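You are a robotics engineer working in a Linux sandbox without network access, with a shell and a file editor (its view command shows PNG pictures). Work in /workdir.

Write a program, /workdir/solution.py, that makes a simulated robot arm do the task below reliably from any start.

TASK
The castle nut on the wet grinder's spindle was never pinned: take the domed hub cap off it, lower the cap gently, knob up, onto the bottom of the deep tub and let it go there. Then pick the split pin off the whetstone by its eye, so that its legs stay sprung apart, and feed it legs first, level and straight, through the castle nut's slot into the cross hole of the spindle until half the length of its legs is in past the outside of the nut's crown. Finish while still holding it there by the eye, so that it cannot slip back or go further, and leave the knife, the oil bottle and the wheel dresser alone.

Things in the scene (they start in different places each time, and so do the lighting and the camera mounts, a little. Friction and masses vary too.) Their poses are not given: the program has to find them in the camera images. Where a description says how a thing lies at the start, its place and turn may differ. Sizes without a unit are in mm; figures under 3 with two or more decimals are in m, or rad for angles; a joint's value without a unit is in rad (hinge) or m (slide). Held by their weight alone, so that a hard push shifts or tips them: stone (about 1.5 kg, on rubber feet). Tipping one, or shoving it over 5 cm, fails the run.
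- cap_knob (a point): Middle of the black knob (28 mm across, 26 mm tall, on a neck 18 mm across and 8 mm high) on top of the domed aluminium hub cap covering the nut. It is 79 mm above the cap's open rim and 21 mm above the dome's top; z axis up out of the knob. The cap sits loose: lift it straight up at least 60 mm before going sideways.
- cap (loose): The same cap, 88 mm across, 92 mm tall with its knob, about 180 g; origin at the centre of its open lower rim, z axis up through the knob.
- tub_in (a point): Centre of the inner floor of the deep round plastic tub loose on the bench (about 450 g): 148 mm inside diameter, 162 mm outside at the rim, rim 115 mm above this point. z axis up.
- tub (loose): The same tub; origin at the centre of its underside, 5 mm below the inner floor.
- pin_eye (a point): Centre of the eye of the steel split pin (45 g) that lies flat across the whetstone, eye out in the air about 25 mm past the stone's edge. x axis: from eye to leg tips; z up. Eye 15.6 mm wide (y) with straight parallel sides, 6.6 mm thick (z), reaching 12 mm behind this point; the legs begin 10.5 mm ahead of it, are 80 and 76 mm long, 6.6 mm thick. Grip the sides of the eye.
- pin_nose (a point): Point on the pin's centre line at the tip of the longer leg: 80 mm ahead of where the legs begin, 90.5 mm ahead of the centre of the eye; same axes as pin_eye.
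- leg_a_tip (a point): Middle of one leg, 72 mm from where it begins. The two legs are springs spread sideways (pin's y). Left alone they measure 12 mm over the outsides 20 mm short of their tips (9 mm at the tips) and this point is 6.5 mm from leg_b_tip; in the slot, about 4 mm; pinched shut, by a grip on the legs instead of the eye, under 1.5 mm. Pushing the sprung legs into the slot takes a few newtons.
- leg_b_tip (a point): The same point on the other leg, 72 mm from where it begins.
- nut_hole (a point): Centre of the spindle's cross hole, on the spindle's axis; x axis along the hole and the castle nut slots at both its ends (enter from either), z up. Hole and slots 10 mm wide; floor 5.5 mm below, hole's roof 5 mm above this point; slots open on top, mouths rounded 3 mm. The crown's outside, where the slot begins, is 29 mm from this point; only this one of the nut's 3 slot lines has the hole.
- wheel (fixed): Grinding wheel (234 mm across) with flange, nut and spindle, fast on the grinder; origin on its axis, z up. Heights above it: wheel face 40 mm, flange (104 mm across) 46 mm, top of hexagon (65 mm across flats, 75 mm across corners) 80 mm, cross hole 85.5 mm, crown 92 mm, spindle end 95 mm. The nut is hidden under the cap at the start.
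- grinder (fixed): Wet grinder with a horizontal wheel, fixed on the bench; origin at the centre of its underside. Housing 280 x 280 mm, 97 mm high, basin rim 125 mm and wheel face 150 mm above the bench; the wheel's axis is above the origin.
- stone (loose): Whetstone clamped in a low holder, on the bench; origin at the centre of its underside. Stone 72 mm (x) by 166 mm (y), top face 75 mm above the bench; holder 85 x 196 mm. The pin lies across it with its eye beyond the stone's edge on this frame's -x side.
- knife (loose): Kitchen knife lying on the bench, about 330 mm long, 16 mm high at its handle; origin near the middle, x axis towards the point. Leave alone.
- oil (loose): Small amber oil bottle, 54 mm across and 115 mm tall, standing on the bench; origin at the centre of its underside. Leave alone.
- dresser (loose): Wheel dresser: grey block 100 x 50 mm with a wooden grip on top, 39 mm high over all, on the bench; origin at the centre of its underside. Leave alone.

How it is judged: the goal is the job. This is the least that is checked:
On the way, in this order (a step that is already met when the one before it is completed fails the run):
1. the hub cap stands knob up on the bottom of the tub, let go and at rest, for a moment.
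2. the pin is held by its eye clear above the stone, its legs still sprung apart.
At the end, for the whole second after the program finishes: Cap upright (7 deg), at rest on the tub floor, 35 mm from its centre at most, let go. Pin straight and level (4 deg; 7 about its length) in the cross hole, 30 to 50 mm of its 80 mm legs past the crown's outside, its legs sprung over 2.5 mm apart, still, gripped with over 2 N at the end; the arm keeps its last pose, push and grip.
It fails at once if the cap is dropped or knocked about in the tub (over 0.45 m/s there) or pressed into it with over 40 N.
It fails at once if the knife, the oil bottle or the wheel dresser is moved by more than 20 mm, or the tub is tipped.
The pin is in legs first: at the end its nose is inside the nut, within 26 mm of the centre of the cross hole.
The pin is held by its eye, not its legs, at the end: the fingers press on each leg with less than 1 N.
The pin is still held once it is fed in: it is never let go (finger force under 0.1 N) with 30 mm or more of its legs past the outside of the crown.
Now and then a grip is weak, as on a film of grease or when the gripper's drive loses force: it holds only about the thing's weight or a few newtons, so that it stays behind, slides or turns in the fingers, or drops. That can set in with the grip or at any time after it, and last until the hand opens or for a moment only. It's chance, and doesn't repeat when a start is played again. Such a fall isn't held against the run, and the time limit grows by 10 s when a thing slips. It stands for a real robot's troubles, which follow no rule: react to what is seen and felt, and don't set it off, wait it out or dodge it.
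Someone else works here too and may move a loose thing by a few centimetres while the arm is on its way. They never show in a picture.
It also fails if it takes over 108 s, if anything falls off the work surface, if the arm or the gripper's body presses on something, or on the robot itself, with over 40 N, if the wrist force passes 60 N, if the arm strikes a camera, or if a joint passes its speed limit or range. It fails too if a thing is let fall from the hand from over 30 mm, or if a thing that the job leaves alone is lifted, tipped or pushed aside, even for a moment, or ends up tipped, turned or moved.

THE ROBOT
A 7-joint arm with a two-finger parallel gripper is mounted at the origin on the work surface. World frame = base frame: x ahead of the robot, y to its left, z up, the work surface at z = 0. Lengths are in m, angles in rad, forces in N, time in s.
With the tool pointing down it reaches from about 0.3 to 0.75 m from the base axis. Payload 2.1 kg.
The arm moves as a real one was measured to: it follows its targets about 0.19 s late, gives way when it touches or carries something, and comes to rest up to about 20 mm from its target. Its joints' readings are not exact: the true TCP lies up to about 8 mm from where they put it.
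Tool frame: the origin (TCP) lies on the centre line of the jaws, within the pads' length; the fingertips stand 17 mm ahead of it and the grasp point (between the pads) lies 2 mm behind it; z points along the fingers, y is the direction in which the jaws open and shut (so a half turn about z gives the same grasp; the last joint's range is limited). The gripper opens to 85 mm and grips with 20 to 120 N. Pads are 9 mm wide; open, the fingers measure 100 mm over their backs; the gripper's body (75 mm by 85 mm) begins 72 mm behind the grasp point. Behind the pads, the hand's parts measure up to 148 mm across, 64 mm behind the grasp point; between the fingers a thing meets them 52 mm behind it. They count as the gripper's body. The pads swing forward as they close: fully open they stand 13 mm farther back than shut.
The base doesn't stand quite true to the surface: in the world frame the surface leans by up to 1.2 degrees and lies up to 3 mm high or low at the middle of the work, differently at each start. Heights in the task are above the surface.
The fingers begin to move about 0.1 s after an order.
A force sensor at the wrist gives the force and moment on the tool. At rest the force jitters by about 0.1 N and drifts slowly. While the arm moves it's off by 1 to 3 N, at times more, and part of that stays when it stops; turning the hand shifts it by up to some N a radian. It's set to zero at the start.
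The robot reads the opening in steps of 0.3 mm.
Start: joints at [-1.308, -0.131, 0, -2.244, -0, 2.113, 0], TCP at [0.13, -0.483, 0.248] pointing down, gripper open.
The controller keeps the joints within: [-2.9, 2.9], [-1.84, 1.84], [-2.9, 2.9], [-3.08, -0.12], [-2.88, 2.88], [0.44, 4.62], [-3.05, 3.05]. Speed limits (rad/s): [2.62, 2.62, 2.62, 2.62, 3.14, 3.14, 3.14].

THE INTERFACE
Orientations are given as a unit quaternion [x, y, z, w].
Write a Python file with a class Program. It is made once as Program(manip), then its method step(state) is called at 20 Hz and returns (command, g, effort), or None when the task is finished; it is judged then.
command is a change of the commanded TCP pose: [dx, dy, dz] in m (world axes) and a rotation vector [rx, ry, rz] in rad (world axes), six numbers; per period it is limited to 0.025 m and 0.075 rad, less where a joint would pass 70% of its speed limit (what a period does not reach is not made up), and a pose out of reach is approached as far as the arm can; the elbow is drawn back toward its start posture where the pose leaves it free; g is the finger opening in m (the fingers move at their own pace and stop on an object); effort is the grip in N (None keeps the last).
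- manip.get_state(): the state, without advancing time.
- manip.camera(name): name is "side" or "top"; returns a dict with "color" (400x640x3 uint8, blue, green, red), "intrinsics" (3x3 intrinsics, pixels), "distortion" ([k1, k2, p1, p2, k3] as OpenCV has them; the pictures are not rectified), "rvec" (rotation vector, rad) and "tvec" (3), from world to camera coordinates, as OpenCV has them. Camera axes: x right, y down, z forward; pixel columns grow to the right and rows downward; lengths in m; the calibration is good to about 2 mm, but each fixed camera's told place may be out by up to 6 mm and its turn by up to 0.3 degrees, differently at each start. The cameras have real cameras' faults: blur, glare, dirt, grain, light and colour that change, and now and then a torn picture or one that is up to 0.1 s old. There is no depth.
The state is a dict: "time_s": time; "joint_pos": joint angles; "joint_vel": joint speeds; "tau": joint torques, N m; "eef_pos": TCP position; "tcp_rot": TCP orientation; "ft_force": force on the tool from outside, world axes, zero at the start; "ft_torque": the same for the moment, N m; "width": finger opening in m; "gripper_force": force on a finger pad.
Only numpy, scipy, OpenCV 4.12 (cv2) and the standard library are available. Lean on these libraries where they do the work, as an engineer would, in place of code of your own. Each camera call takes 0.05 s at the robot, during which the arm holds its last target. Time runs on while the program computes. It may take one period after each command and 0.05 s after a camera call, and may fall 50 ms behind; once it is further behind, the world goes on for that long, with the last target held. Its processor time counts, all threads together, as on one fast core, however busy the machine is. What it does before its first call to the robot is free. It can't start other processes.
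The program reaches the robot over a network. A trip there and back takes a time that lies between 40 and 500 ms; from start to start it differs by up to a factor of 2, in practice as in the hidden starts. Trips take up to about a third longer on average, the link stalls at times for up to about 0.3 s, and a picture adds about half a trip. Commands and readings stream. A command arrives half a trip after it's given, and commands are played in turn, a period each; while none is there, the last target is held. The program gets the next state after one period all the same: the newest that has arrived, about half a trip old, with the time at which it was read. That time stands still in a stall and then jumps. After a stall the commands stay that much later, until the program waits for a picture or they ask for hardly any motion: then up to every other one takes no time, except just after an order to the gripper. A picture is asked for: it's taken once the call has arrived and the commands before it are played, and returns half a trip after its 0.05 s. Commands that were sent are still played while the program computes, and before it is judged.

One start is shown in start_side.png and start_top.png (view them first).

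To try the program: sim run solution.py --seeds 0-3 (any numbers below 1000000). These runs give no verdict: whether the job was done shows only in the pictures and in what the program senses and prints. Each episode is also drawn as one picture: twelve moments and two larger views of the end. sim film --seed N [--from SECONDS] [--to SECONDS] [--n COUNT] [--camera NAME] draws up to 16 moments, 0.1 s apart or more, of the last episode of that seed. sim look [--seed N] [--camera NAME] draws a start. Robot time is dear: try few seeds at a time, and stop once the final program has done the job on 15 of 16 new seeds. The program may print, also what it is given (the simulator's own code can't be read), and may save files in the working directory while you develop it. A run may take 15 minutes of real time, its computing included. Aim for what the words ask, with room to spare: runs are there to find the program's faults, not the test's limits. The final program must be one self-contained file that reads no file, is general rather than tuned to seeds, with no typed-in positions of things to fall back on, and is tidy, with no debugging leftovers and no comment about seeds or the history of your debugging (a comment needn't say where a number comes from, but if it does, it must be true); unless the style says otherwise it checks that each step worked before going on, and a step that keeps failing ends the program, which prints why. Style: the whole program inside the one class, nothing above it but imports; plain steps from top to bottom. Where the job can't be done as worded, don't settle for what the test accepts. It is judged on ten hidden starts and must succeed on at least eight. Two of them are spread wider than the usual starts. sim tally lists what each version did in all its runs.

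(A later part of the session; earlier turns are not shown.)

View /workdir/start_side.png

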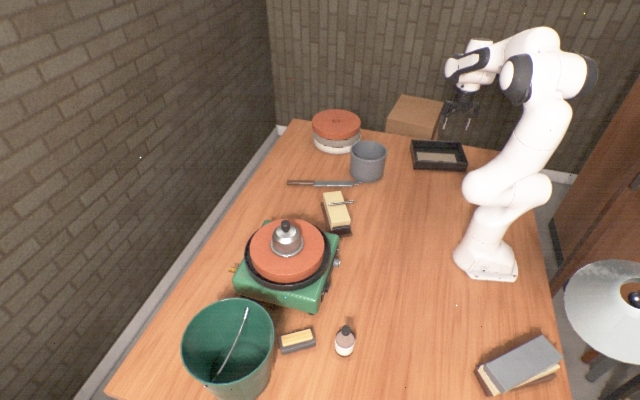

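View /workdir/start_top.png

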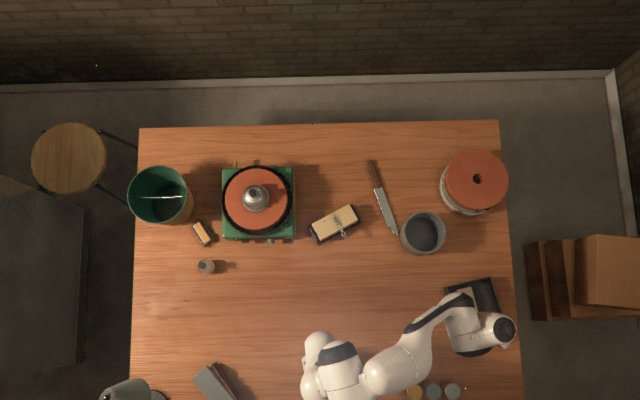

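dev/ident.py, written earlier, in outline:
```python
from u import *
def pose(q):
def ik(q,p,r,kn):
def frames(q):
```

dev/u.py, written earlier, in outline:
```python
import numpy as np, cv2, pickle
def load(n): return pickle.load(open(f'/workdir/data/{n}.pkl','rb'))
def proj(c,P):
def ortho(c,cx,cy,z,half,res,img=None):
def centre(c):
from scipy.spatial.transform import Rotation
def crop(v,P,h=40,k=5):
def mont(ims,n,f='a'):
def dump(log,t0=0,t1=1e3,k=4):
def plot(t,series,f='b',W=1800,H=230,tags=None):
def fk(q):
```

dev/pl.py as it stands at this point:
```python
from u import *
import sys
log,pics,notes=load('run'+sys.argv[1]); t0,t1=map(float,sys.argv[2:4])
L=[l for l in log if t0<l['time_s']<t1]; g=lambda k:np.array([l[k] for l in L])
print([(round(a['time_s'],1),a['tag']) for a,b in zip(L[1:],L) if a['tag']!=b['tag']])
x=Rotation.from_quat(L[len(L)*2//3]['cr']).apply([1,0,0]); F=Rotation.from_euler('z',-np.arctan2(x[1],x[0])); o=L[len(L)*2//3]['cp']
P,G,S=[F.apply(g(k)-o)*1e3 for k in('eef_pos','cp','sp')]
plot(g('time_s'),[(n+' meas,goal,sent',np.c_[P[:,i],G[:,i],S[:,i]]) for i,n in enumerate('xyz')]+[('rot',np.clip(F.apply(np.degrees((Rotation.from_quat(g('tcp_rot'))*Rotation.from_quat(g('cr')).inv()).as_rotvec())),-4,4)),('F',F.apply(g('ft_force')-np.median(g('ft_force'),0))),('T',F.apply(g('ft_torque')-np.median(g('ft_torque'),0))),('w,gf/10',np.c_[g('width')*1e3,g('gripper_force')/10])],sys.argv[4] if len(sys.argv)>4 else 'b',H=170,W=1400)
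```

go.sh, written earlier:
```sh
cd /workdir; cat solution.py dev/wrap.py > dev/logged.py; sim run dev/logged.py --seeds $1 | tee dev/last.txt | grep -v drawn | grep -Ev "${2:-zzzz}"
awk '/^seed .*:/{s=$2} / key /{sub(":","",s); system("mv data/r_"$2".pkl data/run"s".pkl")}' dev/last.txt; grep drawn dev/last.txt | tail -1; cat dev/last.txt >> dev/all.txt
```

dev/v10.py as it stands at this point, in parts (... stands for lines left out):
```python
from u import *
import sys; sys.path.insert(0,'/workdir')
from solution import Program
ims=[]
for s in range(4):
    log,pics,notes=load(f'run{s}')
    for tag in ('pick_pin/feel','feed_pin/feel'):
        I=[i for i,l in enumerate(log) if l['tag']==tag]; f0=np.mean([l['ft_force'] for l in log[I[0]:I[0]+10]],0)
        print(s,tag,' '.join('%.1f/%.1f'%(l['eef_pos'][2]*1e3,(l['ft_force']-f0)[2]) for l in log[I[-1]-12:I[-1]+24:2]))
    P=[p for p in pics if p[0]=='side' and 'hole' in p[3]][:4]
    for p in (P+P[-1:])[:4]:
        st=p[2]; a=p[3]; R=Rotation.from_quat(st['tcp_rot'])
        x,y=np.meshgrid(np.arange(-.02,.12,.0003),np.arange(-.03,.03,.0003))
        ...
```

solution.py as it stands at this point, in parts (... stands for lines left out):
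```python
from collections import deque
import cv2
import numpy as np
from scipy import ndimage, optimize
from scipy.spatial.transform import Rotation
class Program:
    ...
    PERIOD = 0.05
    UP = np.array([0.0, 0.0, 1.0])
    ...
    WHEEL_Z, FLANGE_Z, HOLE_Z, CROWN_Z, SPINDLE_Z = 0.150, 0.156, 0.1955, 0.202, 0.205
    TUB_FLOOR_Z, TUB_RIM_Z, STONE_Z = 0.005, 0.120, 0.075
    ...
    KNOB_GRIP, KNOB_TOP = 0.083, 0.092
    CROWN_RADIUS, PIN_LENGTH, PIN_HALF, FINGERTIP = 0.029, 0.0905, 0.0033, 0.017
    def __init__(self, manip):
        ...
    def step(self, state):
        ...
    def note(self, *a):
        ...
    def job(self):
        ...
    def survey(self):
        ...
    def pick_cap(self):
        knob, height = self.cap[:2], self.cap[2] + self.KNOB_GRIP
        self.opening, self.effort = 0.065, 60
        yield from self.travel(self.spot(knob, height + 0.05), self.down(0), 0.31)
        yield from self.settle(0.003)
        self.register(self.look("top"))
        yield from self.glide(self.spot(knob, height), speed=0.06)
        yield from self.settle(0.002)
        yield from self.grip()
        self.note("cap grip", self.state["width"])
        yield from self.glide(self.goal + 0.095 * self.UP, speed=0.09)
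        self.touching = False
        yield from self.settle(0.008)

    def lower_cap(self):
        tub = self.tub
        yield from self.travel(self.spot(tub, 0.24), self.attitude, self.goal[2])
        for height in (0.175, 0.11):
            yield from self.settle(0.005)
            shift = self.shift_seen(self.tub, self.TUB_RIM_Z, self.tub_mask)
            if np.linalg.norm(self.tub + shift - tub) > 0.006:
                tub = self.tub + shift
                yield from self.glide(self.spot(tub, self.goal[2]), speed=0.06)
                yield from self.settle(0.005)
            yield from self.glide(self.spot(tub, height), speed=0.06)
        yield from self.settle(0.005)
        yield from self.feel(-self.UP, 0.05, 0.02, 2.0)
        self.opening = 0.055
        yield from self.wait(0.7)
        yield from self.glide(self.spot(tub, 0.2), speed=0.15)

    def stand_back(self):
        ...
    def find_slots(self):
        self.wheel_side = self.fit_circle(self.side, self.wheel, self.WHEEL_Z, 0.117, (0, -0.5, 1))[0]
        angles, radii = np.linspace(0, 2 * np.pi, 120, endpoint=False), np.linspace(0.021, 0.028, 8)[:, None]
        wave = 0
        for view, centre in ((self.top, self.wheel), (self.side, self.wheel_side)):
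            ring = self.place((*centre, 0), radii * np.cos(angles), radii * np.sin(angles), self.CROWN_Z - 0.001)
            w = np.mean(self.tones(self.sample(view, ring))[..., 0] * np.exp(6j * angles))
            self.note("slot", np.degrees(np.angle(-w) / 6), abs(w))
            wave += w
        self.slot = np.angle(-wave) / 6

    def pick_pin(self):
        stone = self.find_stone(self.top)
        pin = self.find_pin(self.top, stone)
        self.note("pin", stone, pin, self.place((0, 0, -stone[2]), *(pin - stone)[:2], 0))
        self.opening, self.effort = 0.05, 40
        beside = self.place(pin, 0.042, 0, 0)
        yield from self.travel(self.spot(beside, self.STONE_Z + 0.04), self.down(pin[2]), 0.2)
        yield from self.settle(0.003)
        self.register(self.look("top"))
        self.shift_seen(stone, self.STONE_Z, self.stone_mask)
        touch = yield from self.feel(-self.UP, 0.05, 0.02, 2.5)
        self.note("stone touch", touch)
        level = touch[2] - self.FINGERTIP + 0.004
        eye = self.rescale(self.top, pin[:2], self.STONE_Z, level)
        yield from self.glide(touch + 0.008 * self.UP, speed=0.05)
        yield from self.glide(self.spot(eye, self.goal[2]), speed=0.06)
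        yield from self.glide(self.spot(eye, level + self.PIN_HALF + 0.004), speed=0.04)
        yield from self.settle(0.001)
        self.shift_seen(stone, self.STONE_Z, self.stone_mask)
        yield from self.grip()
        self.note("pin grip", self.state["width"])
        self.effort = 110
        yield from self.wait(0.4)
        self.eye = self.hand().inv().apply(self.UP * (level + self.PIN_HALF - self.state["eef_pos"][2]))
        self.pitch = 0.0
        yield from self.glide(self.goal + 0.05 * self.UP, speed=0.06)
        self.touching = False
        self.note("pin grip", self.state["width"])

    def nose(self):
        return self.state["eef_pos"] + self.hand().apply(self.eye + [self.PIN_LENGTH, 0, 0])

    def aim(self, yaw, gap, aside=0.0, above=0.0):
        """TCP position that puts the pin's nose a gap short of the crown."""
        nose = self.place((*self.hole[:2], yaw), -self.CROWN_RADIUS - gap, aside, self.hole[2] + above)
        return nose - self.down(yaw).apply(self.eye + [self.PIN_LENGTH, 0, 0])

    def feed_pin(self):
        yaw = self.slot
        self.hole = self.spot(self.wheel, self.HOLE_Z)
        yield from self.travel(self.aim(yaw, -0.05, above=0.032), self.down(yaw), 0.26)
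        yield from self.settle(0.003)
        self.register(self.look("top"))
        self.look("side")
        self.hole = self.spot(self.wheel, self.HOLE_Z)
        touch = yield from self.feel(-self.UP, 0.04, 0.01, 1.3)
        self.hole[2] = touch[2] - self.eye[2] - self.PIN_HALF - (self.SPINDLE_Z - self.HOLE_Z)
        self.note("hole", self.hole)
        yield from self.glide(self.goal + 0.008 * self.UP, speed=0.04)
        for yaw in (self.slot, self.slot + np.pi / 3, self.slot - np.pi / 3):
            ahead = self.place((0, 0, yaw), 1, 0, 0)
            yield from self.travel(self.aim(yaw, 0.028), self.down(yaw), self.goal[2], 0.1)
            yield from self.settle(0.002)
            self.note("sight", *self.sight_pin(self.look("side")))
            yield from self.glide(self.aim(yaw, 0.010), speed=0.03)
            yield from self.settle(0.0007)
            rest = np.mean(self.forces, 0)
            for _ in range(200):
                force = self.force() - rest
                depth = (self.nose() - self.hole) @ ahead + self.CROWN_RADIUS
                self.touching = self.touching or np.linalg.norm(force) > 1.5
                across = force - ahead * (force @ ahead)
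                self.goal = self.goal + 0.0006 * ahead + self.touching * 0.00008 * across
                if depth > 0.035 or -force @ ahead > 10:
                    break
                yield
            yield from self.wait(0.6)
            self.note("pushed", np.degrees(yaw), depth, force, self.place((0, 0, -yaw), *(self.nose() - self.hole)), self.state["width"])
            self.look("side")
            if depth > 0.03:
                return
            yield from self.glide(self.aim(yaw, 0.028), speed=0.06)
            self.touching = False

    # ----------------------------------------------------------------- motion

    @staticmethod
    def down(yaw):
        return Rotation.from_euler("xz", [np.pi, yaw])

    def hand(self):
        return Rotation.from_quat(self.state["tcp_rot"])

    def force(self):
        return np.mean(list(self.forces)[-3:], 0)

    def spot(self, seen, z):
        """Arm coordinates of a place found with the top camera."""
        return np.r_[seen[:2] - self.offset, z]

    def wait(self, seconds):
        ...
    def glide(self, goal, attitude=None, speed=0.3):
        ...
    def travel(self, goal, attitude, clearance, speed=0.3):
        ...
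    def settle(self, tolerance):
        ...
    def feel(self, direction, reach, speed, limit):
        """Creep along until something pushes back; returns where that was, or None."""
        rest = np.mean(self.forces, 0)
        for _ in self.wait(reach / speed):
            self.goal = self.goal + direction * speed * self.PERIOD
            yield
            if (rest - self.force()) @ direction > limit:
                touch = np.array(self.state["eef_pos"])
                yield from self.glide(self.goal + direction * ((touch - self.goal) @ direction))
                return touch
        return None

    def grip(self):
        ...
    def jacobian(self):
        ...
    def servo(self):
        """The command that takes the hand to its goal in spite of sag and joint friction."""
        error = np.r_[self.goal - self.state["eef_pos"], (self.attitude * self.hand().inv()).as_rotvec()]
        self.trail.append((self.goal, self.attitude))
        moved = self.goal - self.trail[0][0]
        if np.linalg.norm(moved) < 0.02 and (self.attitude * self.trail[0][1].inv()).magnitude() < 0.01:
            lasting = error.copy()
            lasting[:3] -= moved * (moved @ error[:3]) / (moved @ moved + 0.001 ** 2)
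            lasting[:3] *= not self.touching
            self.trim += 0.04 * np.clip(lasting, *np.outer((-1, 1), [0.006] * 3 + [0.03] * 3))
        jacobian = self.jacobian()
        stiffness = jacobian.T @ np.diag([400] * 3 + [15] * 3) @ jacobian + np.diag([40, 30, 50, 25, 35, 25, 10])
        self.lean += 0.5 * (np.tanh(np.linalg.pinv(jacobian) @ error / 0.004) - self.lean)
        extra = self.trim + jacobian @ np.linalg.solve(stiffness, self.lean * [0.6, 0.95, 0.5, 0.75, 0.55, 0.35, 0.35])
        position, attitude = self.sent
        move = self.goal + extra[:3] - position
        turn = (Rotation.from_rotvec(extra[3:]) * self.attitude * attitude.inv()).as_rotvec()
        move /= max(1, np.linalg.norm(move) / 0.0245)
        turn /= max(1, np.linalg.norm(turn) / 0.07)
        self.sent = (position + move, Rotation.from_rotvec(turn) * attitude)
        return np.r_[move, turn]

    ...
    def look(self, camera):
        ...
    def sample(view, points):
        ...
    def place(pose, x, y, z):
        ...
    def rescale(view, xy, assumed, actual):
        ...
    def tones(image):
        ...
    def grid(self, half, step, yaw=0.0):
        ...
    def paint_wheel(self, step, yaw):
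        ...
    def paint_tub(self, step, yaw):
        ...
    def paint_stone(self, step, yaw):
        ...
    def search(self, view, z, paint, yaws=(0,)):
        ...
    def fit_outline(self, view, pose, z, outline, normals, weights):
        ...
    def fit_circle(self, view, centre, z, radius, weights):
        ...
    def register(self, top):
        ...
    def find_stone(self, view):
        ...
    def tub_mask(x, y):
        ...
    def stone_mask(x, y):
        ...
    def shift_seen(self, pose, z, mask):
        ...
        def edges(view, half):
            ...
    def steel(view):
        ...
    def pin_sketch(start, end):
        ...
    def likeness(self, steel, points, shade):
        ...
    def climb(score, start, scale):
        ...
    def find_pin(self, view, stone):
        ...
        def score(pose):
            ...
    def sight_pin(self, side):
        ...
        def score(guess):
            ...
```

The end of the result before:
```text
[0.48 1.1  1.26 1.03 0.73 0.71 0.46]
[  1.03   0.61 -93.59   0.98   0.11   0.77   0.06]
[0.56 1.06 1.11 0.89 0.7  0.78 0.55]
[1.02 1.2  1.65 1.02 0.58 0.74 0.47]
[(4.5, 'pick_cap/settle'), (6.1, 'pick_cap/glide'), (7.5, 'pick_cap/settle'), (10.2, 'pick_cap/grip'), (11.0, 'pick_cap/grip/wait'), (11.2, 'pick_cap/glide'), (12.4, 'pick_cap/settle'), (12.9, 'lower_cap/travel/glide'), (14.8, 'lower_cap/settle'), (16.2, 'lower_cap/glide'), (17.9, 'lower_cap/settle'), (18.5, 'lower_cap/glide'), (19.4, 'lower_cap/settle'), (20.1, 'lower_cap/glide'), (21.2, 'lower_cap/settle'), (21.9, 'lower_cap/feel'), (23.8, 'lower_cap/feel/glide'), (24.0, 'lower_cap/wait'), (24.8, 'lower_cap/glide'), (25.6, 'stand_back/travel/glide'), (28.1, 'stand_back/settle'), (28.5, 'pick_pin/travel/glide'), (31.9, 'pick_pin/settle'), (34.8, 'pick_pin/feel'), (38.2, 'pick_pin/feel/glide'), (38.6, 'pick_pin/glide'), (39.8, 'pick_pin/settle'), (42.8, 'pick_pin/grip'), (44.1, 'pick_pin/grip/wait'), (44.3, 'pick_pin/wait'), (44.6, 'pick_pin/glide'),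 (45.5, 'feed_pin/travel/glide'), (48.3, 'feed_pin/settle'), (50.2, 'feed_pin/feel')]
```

```bash
cd /workdir; cat > dev/model2.py <<'E'
from ident import *
from multiprocessing import Pool
FR=np.array([.8,1.1,.8,1.,.7,.75,.47])
def stiff(J): return J.T@np.diag([400]*3+[15]*3)@J+np.diag([40,30,50,25,35,25,10])
def sim(a):
    comp,c13,e0,ki,kr,gate,seed=a; rng=np.random.default_rng(seed)
    yaw=rng.uniform(-.6,1.2); R=Rotation.from_euler('xyz',[np.pi,0,yaw]); P=np.array([rng.uniform(.42,.6),.15,.22]); u=np.r_[np.cos(yaw),np.sin(yaw),0]; v=np.r_[-u[1],u[0],0]
    q=np.array([0,0,.3,-2.2,0,2.4,0.])
    for i in range(5): q=ik(q,P+[0,0,.05],R,0)
    qd=q.copy(); w=np.zeros(7); fr=FR*rng.uniform(.8,1.2,7); b=rng.normal(0,.5,7)*FR; M=dyn(q)[0]; lag=rng.integers(5,10)
    hist=[q]*lag; bias=np.zeros(6); out=[]; s=np.zeros(7)
    sm=lambda a,b,n:[a+(b-a)*(.5-.5*np.cos(np.pi*i/n)) for i in range(1,n+1)]
    A_=P-u*.07-[0,0,.02]
    path=sm(P+[0,0,.05],P,12)+[P]*50+sm(P,P-u*.07,14)+sm(P-u*.07,A_,8)+[A_]*30+[A_+u*.0007*i for i in range(85)]
    refs=[path[0]]*14
    for ref in path:
        refs.append(ref); p,r,J=pose(hist[-lag]); e=np.r_[ref-p,(R*r.inv()).as_rotvec()]; mv=ref-refs[-14]
        if np.linalg.norm(mv)<.02 and (not gate or np.linalg.norm(p-pose(hist[max(-lag-1,-len(hist))])[0])<.001):
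            l=e.copy(); l[:3]-=mv*(mv@e[:3])/(mv@mv+1e-6); bias+=np.r_[ki*np.clip(l[:3],-.006,.006),kr*l[3:]]
        s+=.5*(np.tanh(np.linalg.pinv(J)@e/e0)-s)
        off=bias+J@np.linalg.solve(stiff(J),comp*FR*s*[c13,1,c13,1,1,1,1])
        J=pose(qd)[2]; qd=qd-(np.eye(7)-np.linalg.pinv(J)@J)[:,2]*qd[2]*.04
        qd=ik(qd,ref+off[:3],Rotation.from_rotvec(off[3:])*R,0)
        J=pose(q)[2]; K=stiff(J); D=J.T@np.diag([37]*3+[2]*3)@J+np.diag([4,6,5,5,3,2,1]); dt=.0167; A=M/dt+D
        for i in range(3):
            rhs=M@w/dt+K@(qd-q)+b
            for it in range(15):
                for j in range(7):
                    t=rhs[j]-A[j]@w+A[j,j]*w[j]; w[j]=np.sign(t)*max(abs(t)-fr[j],0)/A[j,j]
            q=q+w*dt
        hist.append(q); p,r,J=pose(q); e=p+(r*R.inv()).apply(u*.09)-u*.09-ref; out.append([np.linalg.norm(p-ref),e@v,e[2]])
    o=np.abs(out)*1e3; return np.r_[o[[25,35,45,60],0],o[114+45:114+65,1:].max(0)]
with Pool(4) as pl:
  for c in [(.7,1,.004,.04,.04,0),(.7,1,.004,.04,.04,1),(.7,.4,.004,.04,.04,1),(.9,.4,.004,.03,.03,1),(.9,.4,.008,.03,.03,1),(.7,.4,.008,.04,.04,1),(.7,.4,.004,.04,.01,1),(.5,.4,.004,.05,.03,1),(1,.3,.012,.04,.03,1),(0,.4,.004,.06,.06,1)]:
    print(c,np.sqrt(np.mean(np.square(pl.map(sim,[c+(s,) for s in range(16)])),0)))
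E
OMP_NUM_THREADS=1 python3 dev/model2.py
```

```text
(0.7, 1, 0.004, 0.04, 0.04, 0) [3.21 2.08 1.47 1.04 0.53 0.19]
(0.7, 1, 0.004, 0.04, 0.04, 1) [3.29 2.15 1.54 1.11 0.59 0.19]
(0.7, 0.4, 0.004, 0.04, 0.04, 1) [3.33 2.13 1.54 1.09 0.59 0.2 ]
(0.9, 0.4, 0.004, 0.03, 0.03, 1) [2.94 2.04 1.63 1.23 0.58 0.3 ]
(0.9, 0.4, 0.008, 0.03, 0.03, 1) [3.21 2.22 1.83 1.45 0.62 0.41]
(0.7, 0.4, 0.008, 0.04, 0.04, 1) [3.48 2.36 1.78 1.26 0.58 0.22]
(0.7, 0.4, 0.004, 0.04, 0.01, 1) [3.38 2.29 1.77 1.26 0.59 0.47]
(0.5, 0.4, 0.004, 0.05, 0.03, 1) [3.41 2.47 1.82 1.15 0.56 0.26]
(1, 0.3, 0.012, 0.04, 0.03, 1) [3.23 2.15 1.75 1.43 0.58 0.43]
(0, 0.4, 0.004, 0.06, 0.06, 1) [3.52 3.35 2.07 1.06 1.09 1.28]
```

```bash
cd /workdir; python3 - <<'E'
s=open('solution.py').read()
a=s.index('    def feed_pin'); b=s.index('    # ----------------------------------------------------------------- motion')
s=s[:a]+'''    def feed_pin(self):
        yaw = self.slot
        self.hole = self.spot(self.wheel, self.HOLE_Z)
        yield from self.travel(self.aim(yaw, -0.024, above=0.032), self.down(yaw), 0.26)
        yield from self.settle(0.006)
        self.register(self.look("top"))
        self.hole = self.spot(self.wheel, self.HOLE_Z)
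        touch = yield from self.feel(-self.UP, 0.04, 0.01, 0.9)
        self.hole[2] = self.nose()[2] + 0.002 - self.PIN_HALF - (self.SPINDLE_Z - self.HOLE_Z)
        self.note("hole", self.hole)
        yield from self.glide(touch + 0.008 * self.UP, speed=0.06)
        for yaw in (self.slot, self.slot + np.pi / 3, self.slot - np.pi / 3):
            yield from self.travel(self.aim(yaw, 0.032), self.down(yaw), self.goal[2], 0.1)
            yield from self.settle(0.004)
            self.note("sight", *self.sight_pin(self.look("side")))
            depth = yield from self.push(yaw, 0.016)
            if depth > 0.005:
                here = self.place((0, 0, -yaw), *(self.nose() - self.hole))
                yield from self.glide(self.aim(yaw, 0.004 - depth, here[1]), speed=0.06)
                yield from self.wait(1.0)
                self.note("relaxed", self.place((0, 0, -yaw), *(self.nose() - self.hole)))
                yield from self.feel(-self.UP, 0.02, 0.008, 0.9)
                self.note("floor", self.place((0, 0, -yaw), *(self.nose() - self.hole)))
                yield from self.glide(self.aim(yaw, 0.004 - depth, here[1], (self.nose() - self.hole)[2] + 0.003))
                yield from self.wait(1.0)
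                depth = yield from self.push(yaw, 0.035)
            self.look("side")
            if depth > 0.03:
                return
            yield from self.glide(self.aim(yaw, 0.028), speed=0.08)
            self.touching = False

    def push(self, yaw, target):
        ahead = self.place((0, 0, yaw), 1, 0, 0)
        rest = np.mean(self.forces, 0)
        for _ in range(200):
            force = self.force() - rest
            depth = (self.nose() - self.hole) @ ahead + self.CROWN_RADIUS
            self.touching = self.touching or depth > 0.005 or (depth > -0.008 and np.linalg.norm(force) > 1.0)
            across = force - ahead * (force @ ahead)
            self.goal = self.goal + 0.0007 * ahead + self.touching * 0.0001 * across
            if depth > target or -force @ ahead > 5:
                break
            yield
        self.note("pushed", np.degrees(yaw), depth, self.place((0, 0, -yaw), *force), self.place((0, 0, -yaw), *(self.nose() - self.hole)), self.state["width"])
        return depth

'''+s[b:]
s=s.replace('''                touch = np.array(self.state["eef_pos"])
                yield from self.glide(self.goal + direction * ((touch - self.goal) @ direction))
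                return touch
''','''                return np.array(self.state["eef_pos"])
''')
s=s.replace('''        yield from self.feel(-self.UP, 0.05, 0.02, 2.0)
''','''        touch = yield from self.feel(-self.UP, 0.05, 0.02, 2.0)
        yield from self.glide(touch)
''')
s=s.replace('settle(0.003)','settle(0.006)').replace('settle(0.005)','settle(0.008)').replace('settle(0.002)','settle(0.003)').replace('settle(0.001)','settle(0.0015)').replace('[0.6, 0.95, 0.5, 0.75, 0.55, 0.35, 0.35]','[0.3, 0.8, 0.3, 0.7, 0.5, 0.5, 0.35]')
open('solution.py','w').write(s)
E
bash dev/go.sh 0-5 'offset|search|survey|shift|pin q|grip|stone| pin '
```

```text
seed 0: ran (72.09 s, 0.28 s of it while the program computed)
  peaks (forces smoothed over 0.04 s; joint_speed as a share of its limit): {'wrist_N': 16.89, 'joint_speed': 0.52}
  printed:
    key 195055
    26.4 slot 7.2406 0.0762
    26.4 slot 6.112 0.1168
    46.6 hole [0.5849, 0.1017, 0.1988]
    50.2 sight [-0.0, 0.0011, -0.0105] 0.804 [0.0001, 0.0006] 0.8031
    53.2 pushed 6.5575 -0.0047 [-5.1021, 0.0379, 0.3222] [-0.0337, 0.0011, -0.0043] 0.0089
    57.1 sight [0.0014, 0.0269, -0.1926] 0.6631 [0.0035, 0.0109] 0.5931
    60.8 pushed 66.5575 0.0031 [-5.1595, -0.2608, 0.5077] [-0.0259, -0.0007, -0.0015] 0.0089
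    65.9 sight [-0.0039, -0.0007, 0.3912] 0.511 [0.0041, 0.0049] 0.1754
    69.3 pushed -53.4425 -0.0033 [-5.1488, -0.033, 0.3156] [-0.0323, 0.0019, -0.0011] 0.0087
seed 1: ran (83.27 s, 0.35 s of it while the program computed)
  peaks (forces smoothed over 0.04 s; joint_speed as a share of its limit): {'wrist_N': 13.73, 'joint_speed': 0.49}
  printed:
    key 193655
    22.7 slot 0.6337 0.1296
    22.7 slot -0.4063 0.1116
    40.2 hole [0.4576, 0.225, 0.2005]
    43.7 sight [-0.0023, 0.0032, -0.1471] 0.8081 [-0.0024, -0.0036] 0.7432
    48.0 pushed 0.1524 0.0108 [-5.593, -0.0505, 1.0606] [-0.0182, 0.0021, -0.0037] 0.0095
    49.3 relaxed [-0.0211, 0.0039, 0.0027]
    50.4 floor [-0.0201, 0.0044, -0.0031]
    53.5 pushed 0.1524 0.019 [-5.0238, 0.6322, 0.9744] [-0.01, 0.0061, -0.0029] 0.0095
    57.7 sight [0.0007, 0.0108, -0.2343] 0.7934 [0.0097, 0.0061] 0.6951
    61.6 pushed 60.1524 0.0078 [-5.1754, 1.0218, 0.7862] [-0.0212, 0.0025, -0.004] 0.0095
    63.0 relaxed [-0.0242, 0.0014, 0.0024]
    64.3 floor [-0.0249, 0.0019, -0.0044]
    66.7 pushed 60.1524 0.0078 [-5.1729, -0.2719, 1.079] [-0.0212, 0.0024, -0.0049] 0.0095
    71.4 sight [-0.0116, 0.0533, -0.9979] 0.5378 [-0.0006, -0.0096] 0.1986
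    75.5 pushed -59.8476 0.0181 [-1.2318, -2.198, 0.236] [-0.0109, -0.0048, -0.0008] 0.0095
    76.7 relaxed [-0.0149, -0.0055, -0.0009]
    77.6 floor [-0.0145, -0.006, -0.0041]
    80.5 pushed -59.8476 0.0205 [-5.301, -0.9604, -0.5303] [-0.0085, -0.0049, -0.0019] 0.0095
seed 2: ran (92.77 s, 0.39 s of it while the program computed)
  peaks (forces smoothed over 0.04 s; joint_speed as a share of its limit): {'wrist_N': 15.92, 'joint_speed': 0.48}; upsets: ['tub was moved 19 mm at 15.9 s']
  printed:
    key 192835
    27.4 slot 23.9835 0.1933
    27.4 slot 26.2576 0.0928
    49.4 hole [0.6408, 0.1738, 0.2008]
    52.8 sight [-0.0001, 0.0006, -0.0524] 0.8155 [0.001, -0.0021] 0.7978
    57.0 pushed 24.7195 0.0113 [-5.2098, 0.3268, 0.4317] [-0.0177, 0.0014, -0.0041] 0.0095
    58.4 relaxed [-0.0187, 0.0007, 0.0002]
    59.9 floor [-0.0201, 0.0003, -0.0047]
    62.6 pushed 24.7195 0.0114 [-5.1523, -0.0285, 1.2148] [-0.0176, 0.001, -0.0056] 0.0095
    68.9 sight [0.0021, 0.0139, -0.1514] 0.8007 [0.0052, 0.0007] 0.7373
    73.2 pushed 84.7195 0.005 [-5.0441, 1.4213, 0.4992] [-0.024, 0.0017, -0.0009] 0.0095
    79.4 sight [-0.0091, -0.0068, 0.3999] 0.5341 [0.0082, -0.004] 0.1869
    83.7 pushed -35.2805 0.0095 [-5.0462, 0.3257, 0.4779] [-0.0195, 0.003, -0.0015] 0.0095
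    85.1 relaxed [-0.0228, 0.0069, -0.0006]
    86.1 floor [-0.0228, 0.0062, -0.0028]
    89.6 pushed -35.2805 0.0187 [-5.2009, 0.0164, 0.5307] [-0.0103, 0.0068, -0.0008] 0.0095
seed 3: ran (58.03 s, 0.28 s of it while the program computed)
  peaks (forces smoothed over 0.04 s; joint_speed as a share of its limit): {'wrist_N': 7.97, 'joint_speed': 0.31}; upsets: ['tub was moved 25 mm at 11.5 s']
  printed:
    key 195909
    24.9 slot 21.9247 0.1488
    24.9 slot 25.3215 0.1154
    43.2 hole [0.5141, 0.1614, 0.1971]
    46.0 sight [0.002, -0.0017, -0.0107] 0.7845 [0.0022, -0.0022] 0.7833
    50.0 pushed 23.4061 0.0161 [-0.4356, 0.308, -0.4307] [-0.0129, 0.0013, -0.0] 0.0092
    51.4 relaxed [-0.015, 0.001, 0.002]
    52.9 floor [-0.0148, 0.0011, -0.0055]
    56.1 pushed 23.4061 0.0351 [0.3283, -0.4616, 0.5344] [0.0061, 0.0013, -0.0019] 0.0092
seed 4: ran (58.06 s, 0.22 s of it while the program computed)
  peaks (forces smoothed over 0.04 s; joint_speed as a share of its limit): {'wrist_N': 10.59, 'joint_speed': 0.4}
  printed:
    key 195946
    26.0 slot -27.7151 0.1722
    26.0 slot -28.4387 0.1092
    42.8 hole [0.633, 0.2262, 0.2134]
    46.1 sight [0.0035, 0.0065, -0.169] 0.1893 [0.0072, 0.0014] 0.1782
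    50.1 pushed -27.9959 0.0169 [-0.2299, -0.1124, -0.0458] [-0.0121, 0.0014, 0.0002] 0.0092
    51.3 relaxed [-0.0116, 0.0051, 0.0002]
    52.8 floor [-0.0134, 0.002, -0.0042]
    56.1 pushed -27.9959 0.0358 [-0.2669, 0.1399, 0.7685] [0.0068, 0.0029, 0.0004] 0.0092
seed 5: ran (88.92 s, 0.43 s of it while the program computed)
  peaks (forces smoothed over 0.04 s; joint_speed as a share of its limit): {'wrist_N': 16.82, 'joint_speed': 0.49}
  printed:
    key 196205
    25.6 slot 26.3787 0.1383
    25.6 slot 27.2082 0.0861
    43.9 hole [0.4939, 0.2228, 0.2005]
    47.2 sight [0.0044, 0.0006, -0.062] 0.6595 [0.0038, -0.0029] 0.6465
    51.6 pushed 26.697 0.0138 [-5.2687, 0.4831, 0.8961] [-0.0152, 0.001, -0.0039] 0.0095
    53.0 relaxed [-0.0171, 0.0, 0.0026]
    54.3 floor [-0.018, 0.0006, -0.0036]
    57.0 pushed 26.697 0.014 [-5.1902, 0.0368, 1.7061] [-0.015, 0.0014, -0.0059] 0.0095
    61.1 sight [-0.0019, -0.0068, -0.1304] 0.6465 [-0.0004, -0.0176] 0.6292
    65.1 pushed 86.697 0.0074 [-5.025, 0.7961, 0.5192] [-0.0216, 0.0002, -0.0014] 0.0095
    66.5 relaxed [-0.0262, -0.0008, -0.0001]
    67.9 floor [-0.0257, 0.0021, -0.0041]
    70.6 pushed 86.697 0.0074 [-5.1236, -0.5081, 0.1574] [-0.0216, -0.0002, -0.0026] 0.0095
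    75.8 sight [0.0064, 0.0063, 0.3531] 0.4028 [0.0114, -0.012] 0.2184
    80.1 pushed -33.303 0.0092 [-5.3401, -0.3315, 0.7168] [-0.0198, 0.0025, -0.0009] 0.0095
    81.5 relaxed [-0.0262, 0.0066, 0.0014]
    82.8 floor [-0.0229, 0.0046, -0.0023]
    86.9 pushed -33.303 0.0353 [-0.5306, -0.0787, -0.1392] [0.0063, 0.0071, 0.0032] 0.0095
6 run
seed 5 drawn, picture: /workdir/pics/film_18_5.png
```

```bash
cd /workdir; cat > dev/v12.py <<'E'
from u import *
import sys
ims=[]; N=int(sys.argv[1])
for s in sys.argv[2:]:
    log,pics,notes=load(f'run{s}')
    P=[p for p in pics if p[0]=='side' and 'hole' in p[3]][:N]
    for p in P:
        st=p[2]; a=p[3]; R=Rotation.from_quat(st['tcp_rot']); c=np.r_[a['wheel_side'],.1955]; o=st['eef_pos']+c-a['hole']
        mid=(o+c)/2; im=crop(p[1],mid,30,5); u0=np.round(proj(p[1],mid))
        px=lambda X:tuple(np.round((proj(p[1],X)-u0+30.5)*5-.5).astype(int))
        for x in (0,.03,.06,.0905): cv2.circle(im,px(o+R.apply(a['eye']+[x,0,0])),2,(0,255,0),-1)
        for y in (-.009,.009): cv2.circle(im,px(o+R.apply([0,y,.017])),2,(255,0,0),-1)
        cv2.circle(im,px(c+[0,0,.0095]),2,(0,255,255),-1); cv2.putText(im,'%s %.1f'%(s,st['time_s']),(3,14),0,.5,(255,255,255))
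        ims.append(im)
    ims+=[ims[0]*0]*(N-len(P))
mont(ims,max(N,6//N*N))
E
python3 dev/v12.py 6 0 1 2 5; grep -E "seed|offset|pin |stone" dev/last.txt | head -40
```

View /workdir/pics/a.png

```text
seed 0: ran (72.09 s, 0.28 s of it while the program computed)
    0.9 offset [-0.0014, 0.0011] 1.0
    5.6 offset [0.0009, -0.0011] 0.9444
    26.4 pin q 0.6512 0.9078 [0.0024, -0.0009]
    26.4 pin [0.6042, -0.1903, -0.4078] [0.5343, -0.1939, -0.338] [-0.0627, -0.0311, 0.0]
    30.8 offset [-0.0007, 0.0002] 1.0
    33.3 stone touch [0.5717, -0.2067, 0.0928]
    39.2 pin grip 0.0129
    40.5 pin grip 0.0089
    44.0 offset [-0.0001, -0.0007] 0.9667
seed 1: ran (83.27 s, 0.35 s of it while the program computed)
    0.6 offset [-0.0012, 0.0107] 1.0
    5.0 offset [-0.0042, 0.0071] 1.0
    22.7 pin q 0.6935 0.9102 [0.0016, -0.0004]
    22.7 pin [0.4145, -0.4361, -0.4895] [0.3524, -0.4256, -0.3466] [-0.0597, -0.0199, 0.0]
    25.8 offset [-0.0034, 0.0123] 1.0
    27.8 stone touch [0.395, -0.447, 0.0959]
    32.2 pin grip 0.0137
    33.5 pin grip 0.0095
    37.7 offset [-0.0027, 0.0052] 1.0
seed 2: ran (92.77 s, 0.39 s of it while the program computed)
    0.9 offset [0.0026, 0.0025] 1.0
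    5.8 offset [0.0031, 0.0051] 0.9778
    27.4 pin q 0.7987 0.8884 [0.002, -0.0004]
    27.4 pin [0.517, -0.3288, -0.118] [0.4567, -0.3224, -0.0515] [-0.0607, -0.0007, 0.0]
    31.8 offset [0.0026, 0.002] 1.0
    34.7 stone touch [0.4953, -0.3295, 0.0871]
    40.8 pin grip 0.0134
    42.0 pin grip 0.0095
    47.0 offset [0.0027, 0.0015] 1.0
seed 3: ran (58.03 s, 0.28 s of it while the program computed)
    0.6 offset [-0.0006, -0.0025] 0.9667
    5.0 offset [-0.0004, -0.0024] 1.0
    24.9 pin q 0.7729 0.8727 [0.0007, -0.0]
    24.9 pin [0.431, -0.4181, 0.0732] [0.3715, -0.4388, 0.0952] [-0.0608, -0.0163, 0.0]
    28.1 offset [-0.0013, -0.0018] 1.0
    30.6 stone touch [0.4144, -0.4317, 0.0854]
    35.1 pin grip 0.0132
    36.4 pin grip 0.0092
    40.6 offset [-0.0004, -0.0039] 0.9889
```

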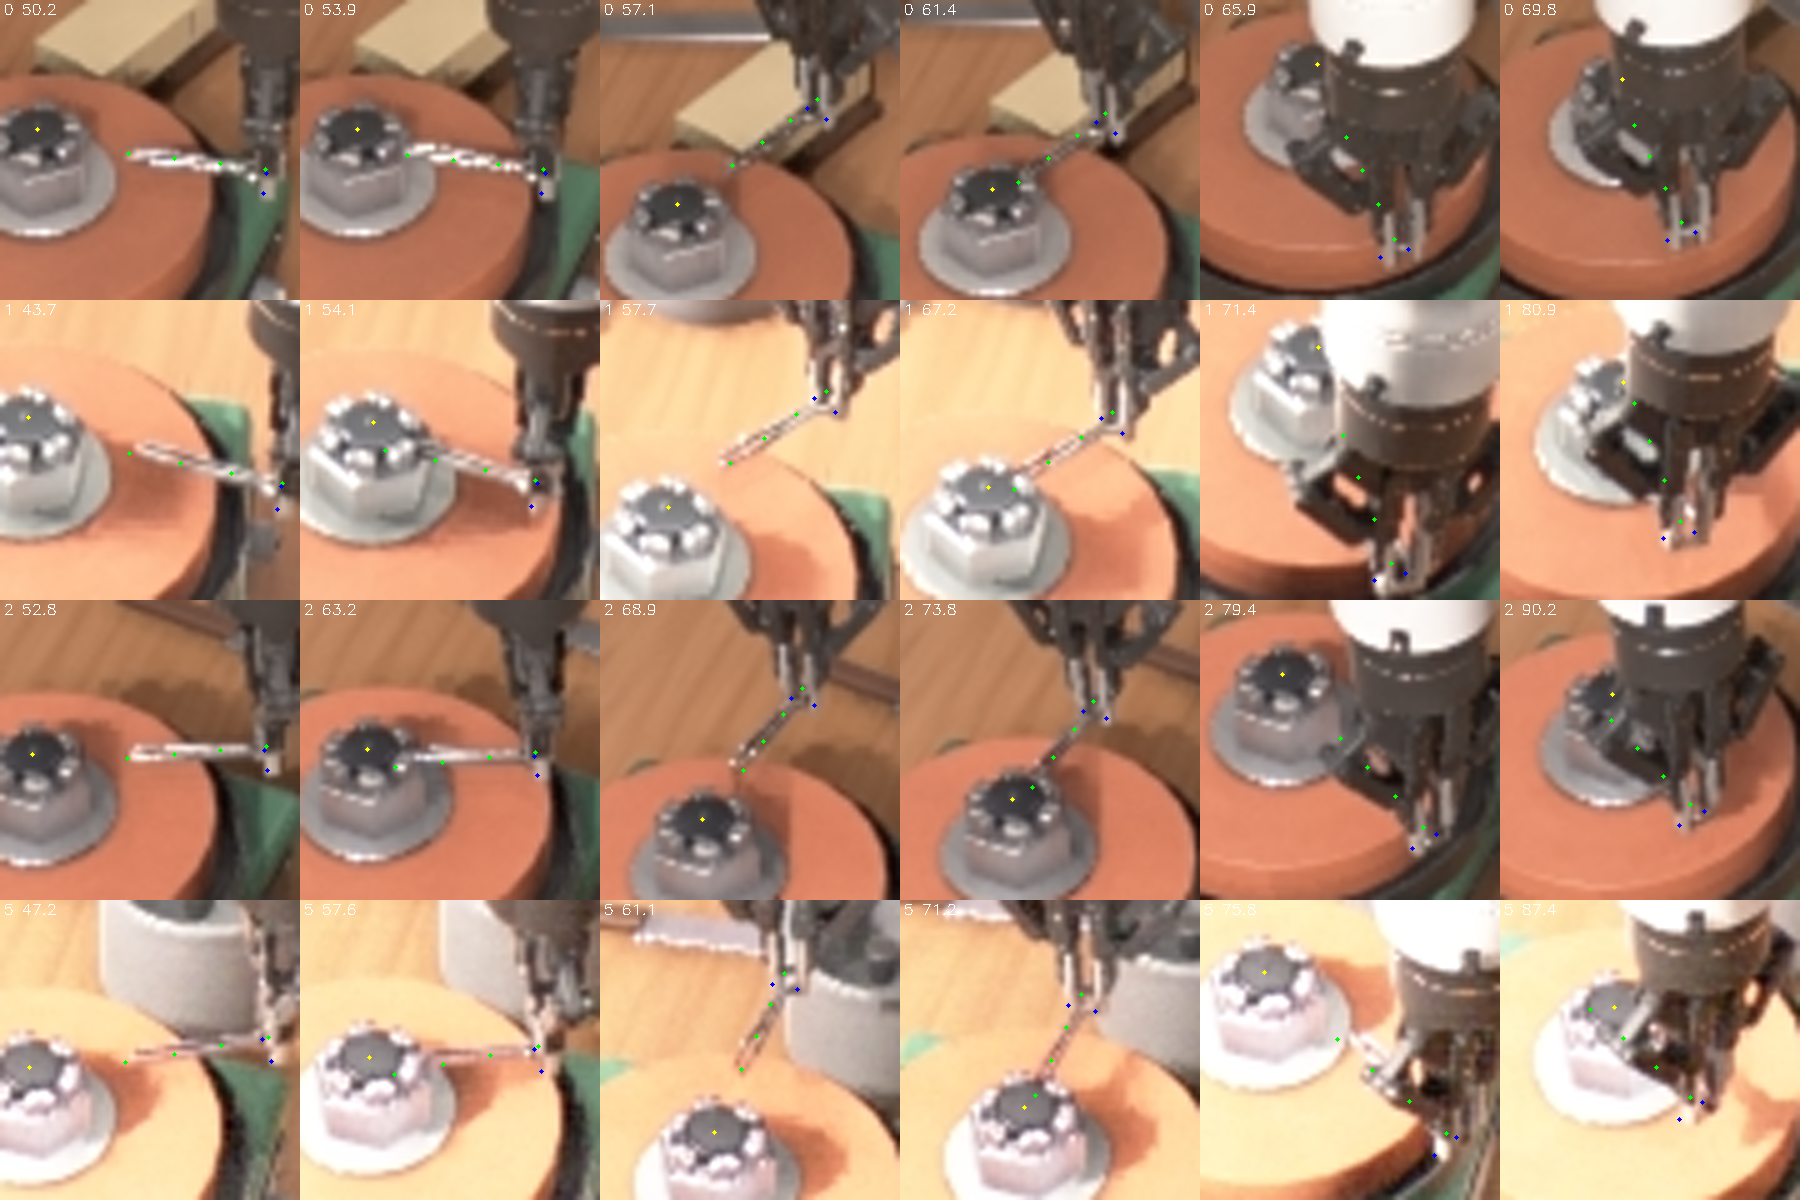

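```bash
cd /workdir; mkdir -p data/old; cp data/run?.pkl data/old; cat > dev/v13.py <<'E'
from u import *
import sys; sys.path.insert(0,'/workdir')
from solution import Program
ims=[]
def sat(c): c=np.float32(c); return np.log((c[...,2]+20)/(c[...,0]+20))
for s in range(6):
    log,pics,notes=load(f'old/run{s}')
    bg=[p for p in pics if p[0]=='side' and 'wheel_side' not in p[3]][-1][1]
    I=[i for i,l in enumerate(log) if l['tag']=='feed_pin/feel' and l['time_s']<[n[0] for n in notes if n[1]=='hole'][0]]; f0=np.mean([l['ft_force'] for l in log[I[0]:I[0]+10]],0)
    print(s,' '.join('%.1f/%.1f'%(l['eef_pos'][2]*1e3,(l['ft_force']-f0)[2]) for l in log[I[-1]-14:I[-1]+20:2]))
    P=[p for p in pics if p[0]=='side' and 'hole' in p[3]]
    for p in (P+P)[0:3:2]:
        st=p[2]; a=p[3]; R=Rotation.from_quat(st['tcp_rot'])
        x,y=np.meshgrid(np.arange(-.02,.12,.0003),np.arange(-.03,.03,.0003))
        pts=R.apply(np.stack([x,y,0*x],-1).reshape(-1,3)+a['eye']).reshape(*x.shape,3)+st['eef_pos']+np.r_[a['wheel_side'],.1955]-a['hole']
        f=(sat(bg['color'])-sat(p[1]['color']))/np.maximum(sat(bg['color']),.3)
        for im in (Program.sample(p[1],pts),np.repeat(Program.sample(dict(bg,color=f),pts)[...,None]*200+50,3,2)):
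            im[100,::4]=(0,255,0); im[::4,368]=(0,255,0); im[::4,67]=(0,255,0); ims.append(im)
mont(ims,4)
E
python3 dev/v13.py; python3 dev/pl.py 1 27 35
```

View /workdir/pics/a.png

View /workdir/pics/b.png

```text
0 217.8/0.6 217.3/0.3 216.7/0.8 216.1/0.8 215.6/0.5 215.0/0.9 214.4/0.7 213.4/1.4 212.4/1.8 211.5/1.8 210.2/1.4 209.5/1.8 209.1/2.4 208.4/1.9 208.5/1.7 210.7/1.4 215.0/0.3
1 220.9/0.1 220.4/0.2 219.4/0.2 218.5/0.2 218.1/0.2 217.3/0.2 216.7/0.6 216.2/0.8 215.4/1.1 214.6/1.8 214.2/1.4 212.7/1.7 212.2/1.9 211.3/2.1 211.4/1.7 213.5/1.4 218.4/0.9
2 222.1/0.0 221.0/-0.2 219.8/0.2 218.9/0.5 217.9/0.6 217.3/0.8 216.6/0.7 216.2/0.9 215.7/0.8 214.8/1.9 214.5/1.7 214.0/2.1 213.1/2.4 212.8/2.3 213.7/0.8 216.6/0.6 219.4/0.5
3 219.3/0.1 218.5/0.1 217.4/0.2 216.5/-0.1 215.5/0.2 214.8/-0.4 213.5/-0.4 213.0/0.7 212.1/0.7 211.4/1.0 210.8/1.0 210.3/1.1 210.1/1.0 211.2/-0.2 214.1/-0.2 218.1/-0.2 220.0/-0.0
4 229.9/0.1 229.9/-0.2 230.0/-0.0 229.8/0.0 229.7/-0.2 229.6/0.0 229.3/-0.1 228.5/0.6 227.3/0.0 226.1/0.0 224.9/-0.5 223.8/-0.2 223.2/-0.1 222.9/-0.6 224.4/-0.8 226.0/-0.1 232.1/-0.1
5 222.2/-0.1 220.8/0.1 219.5/-0.3 219.0/0.1 218.1/0.5 217.0/0.8 216.5/0.9 215.9/1.4 215.4/1.4 214.7/1.7 214.1/1.9 213.5/2.5 213.0/2.1 212.8/1.8 213.4/1.2 216.7/0.2 219.0/-0.4
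[(27.8, 'pick_pin/glide'), (29.3, 'pick_pin/settle'), (31.0, 'pick_pin/grip'), (32.0, 'pick_pin/grip/wait'), (32.2, 'pick_pin/wait'), (32.6, 'pick_pin/glide'), (33.5, 'feed_pin/travel/glide')]
```

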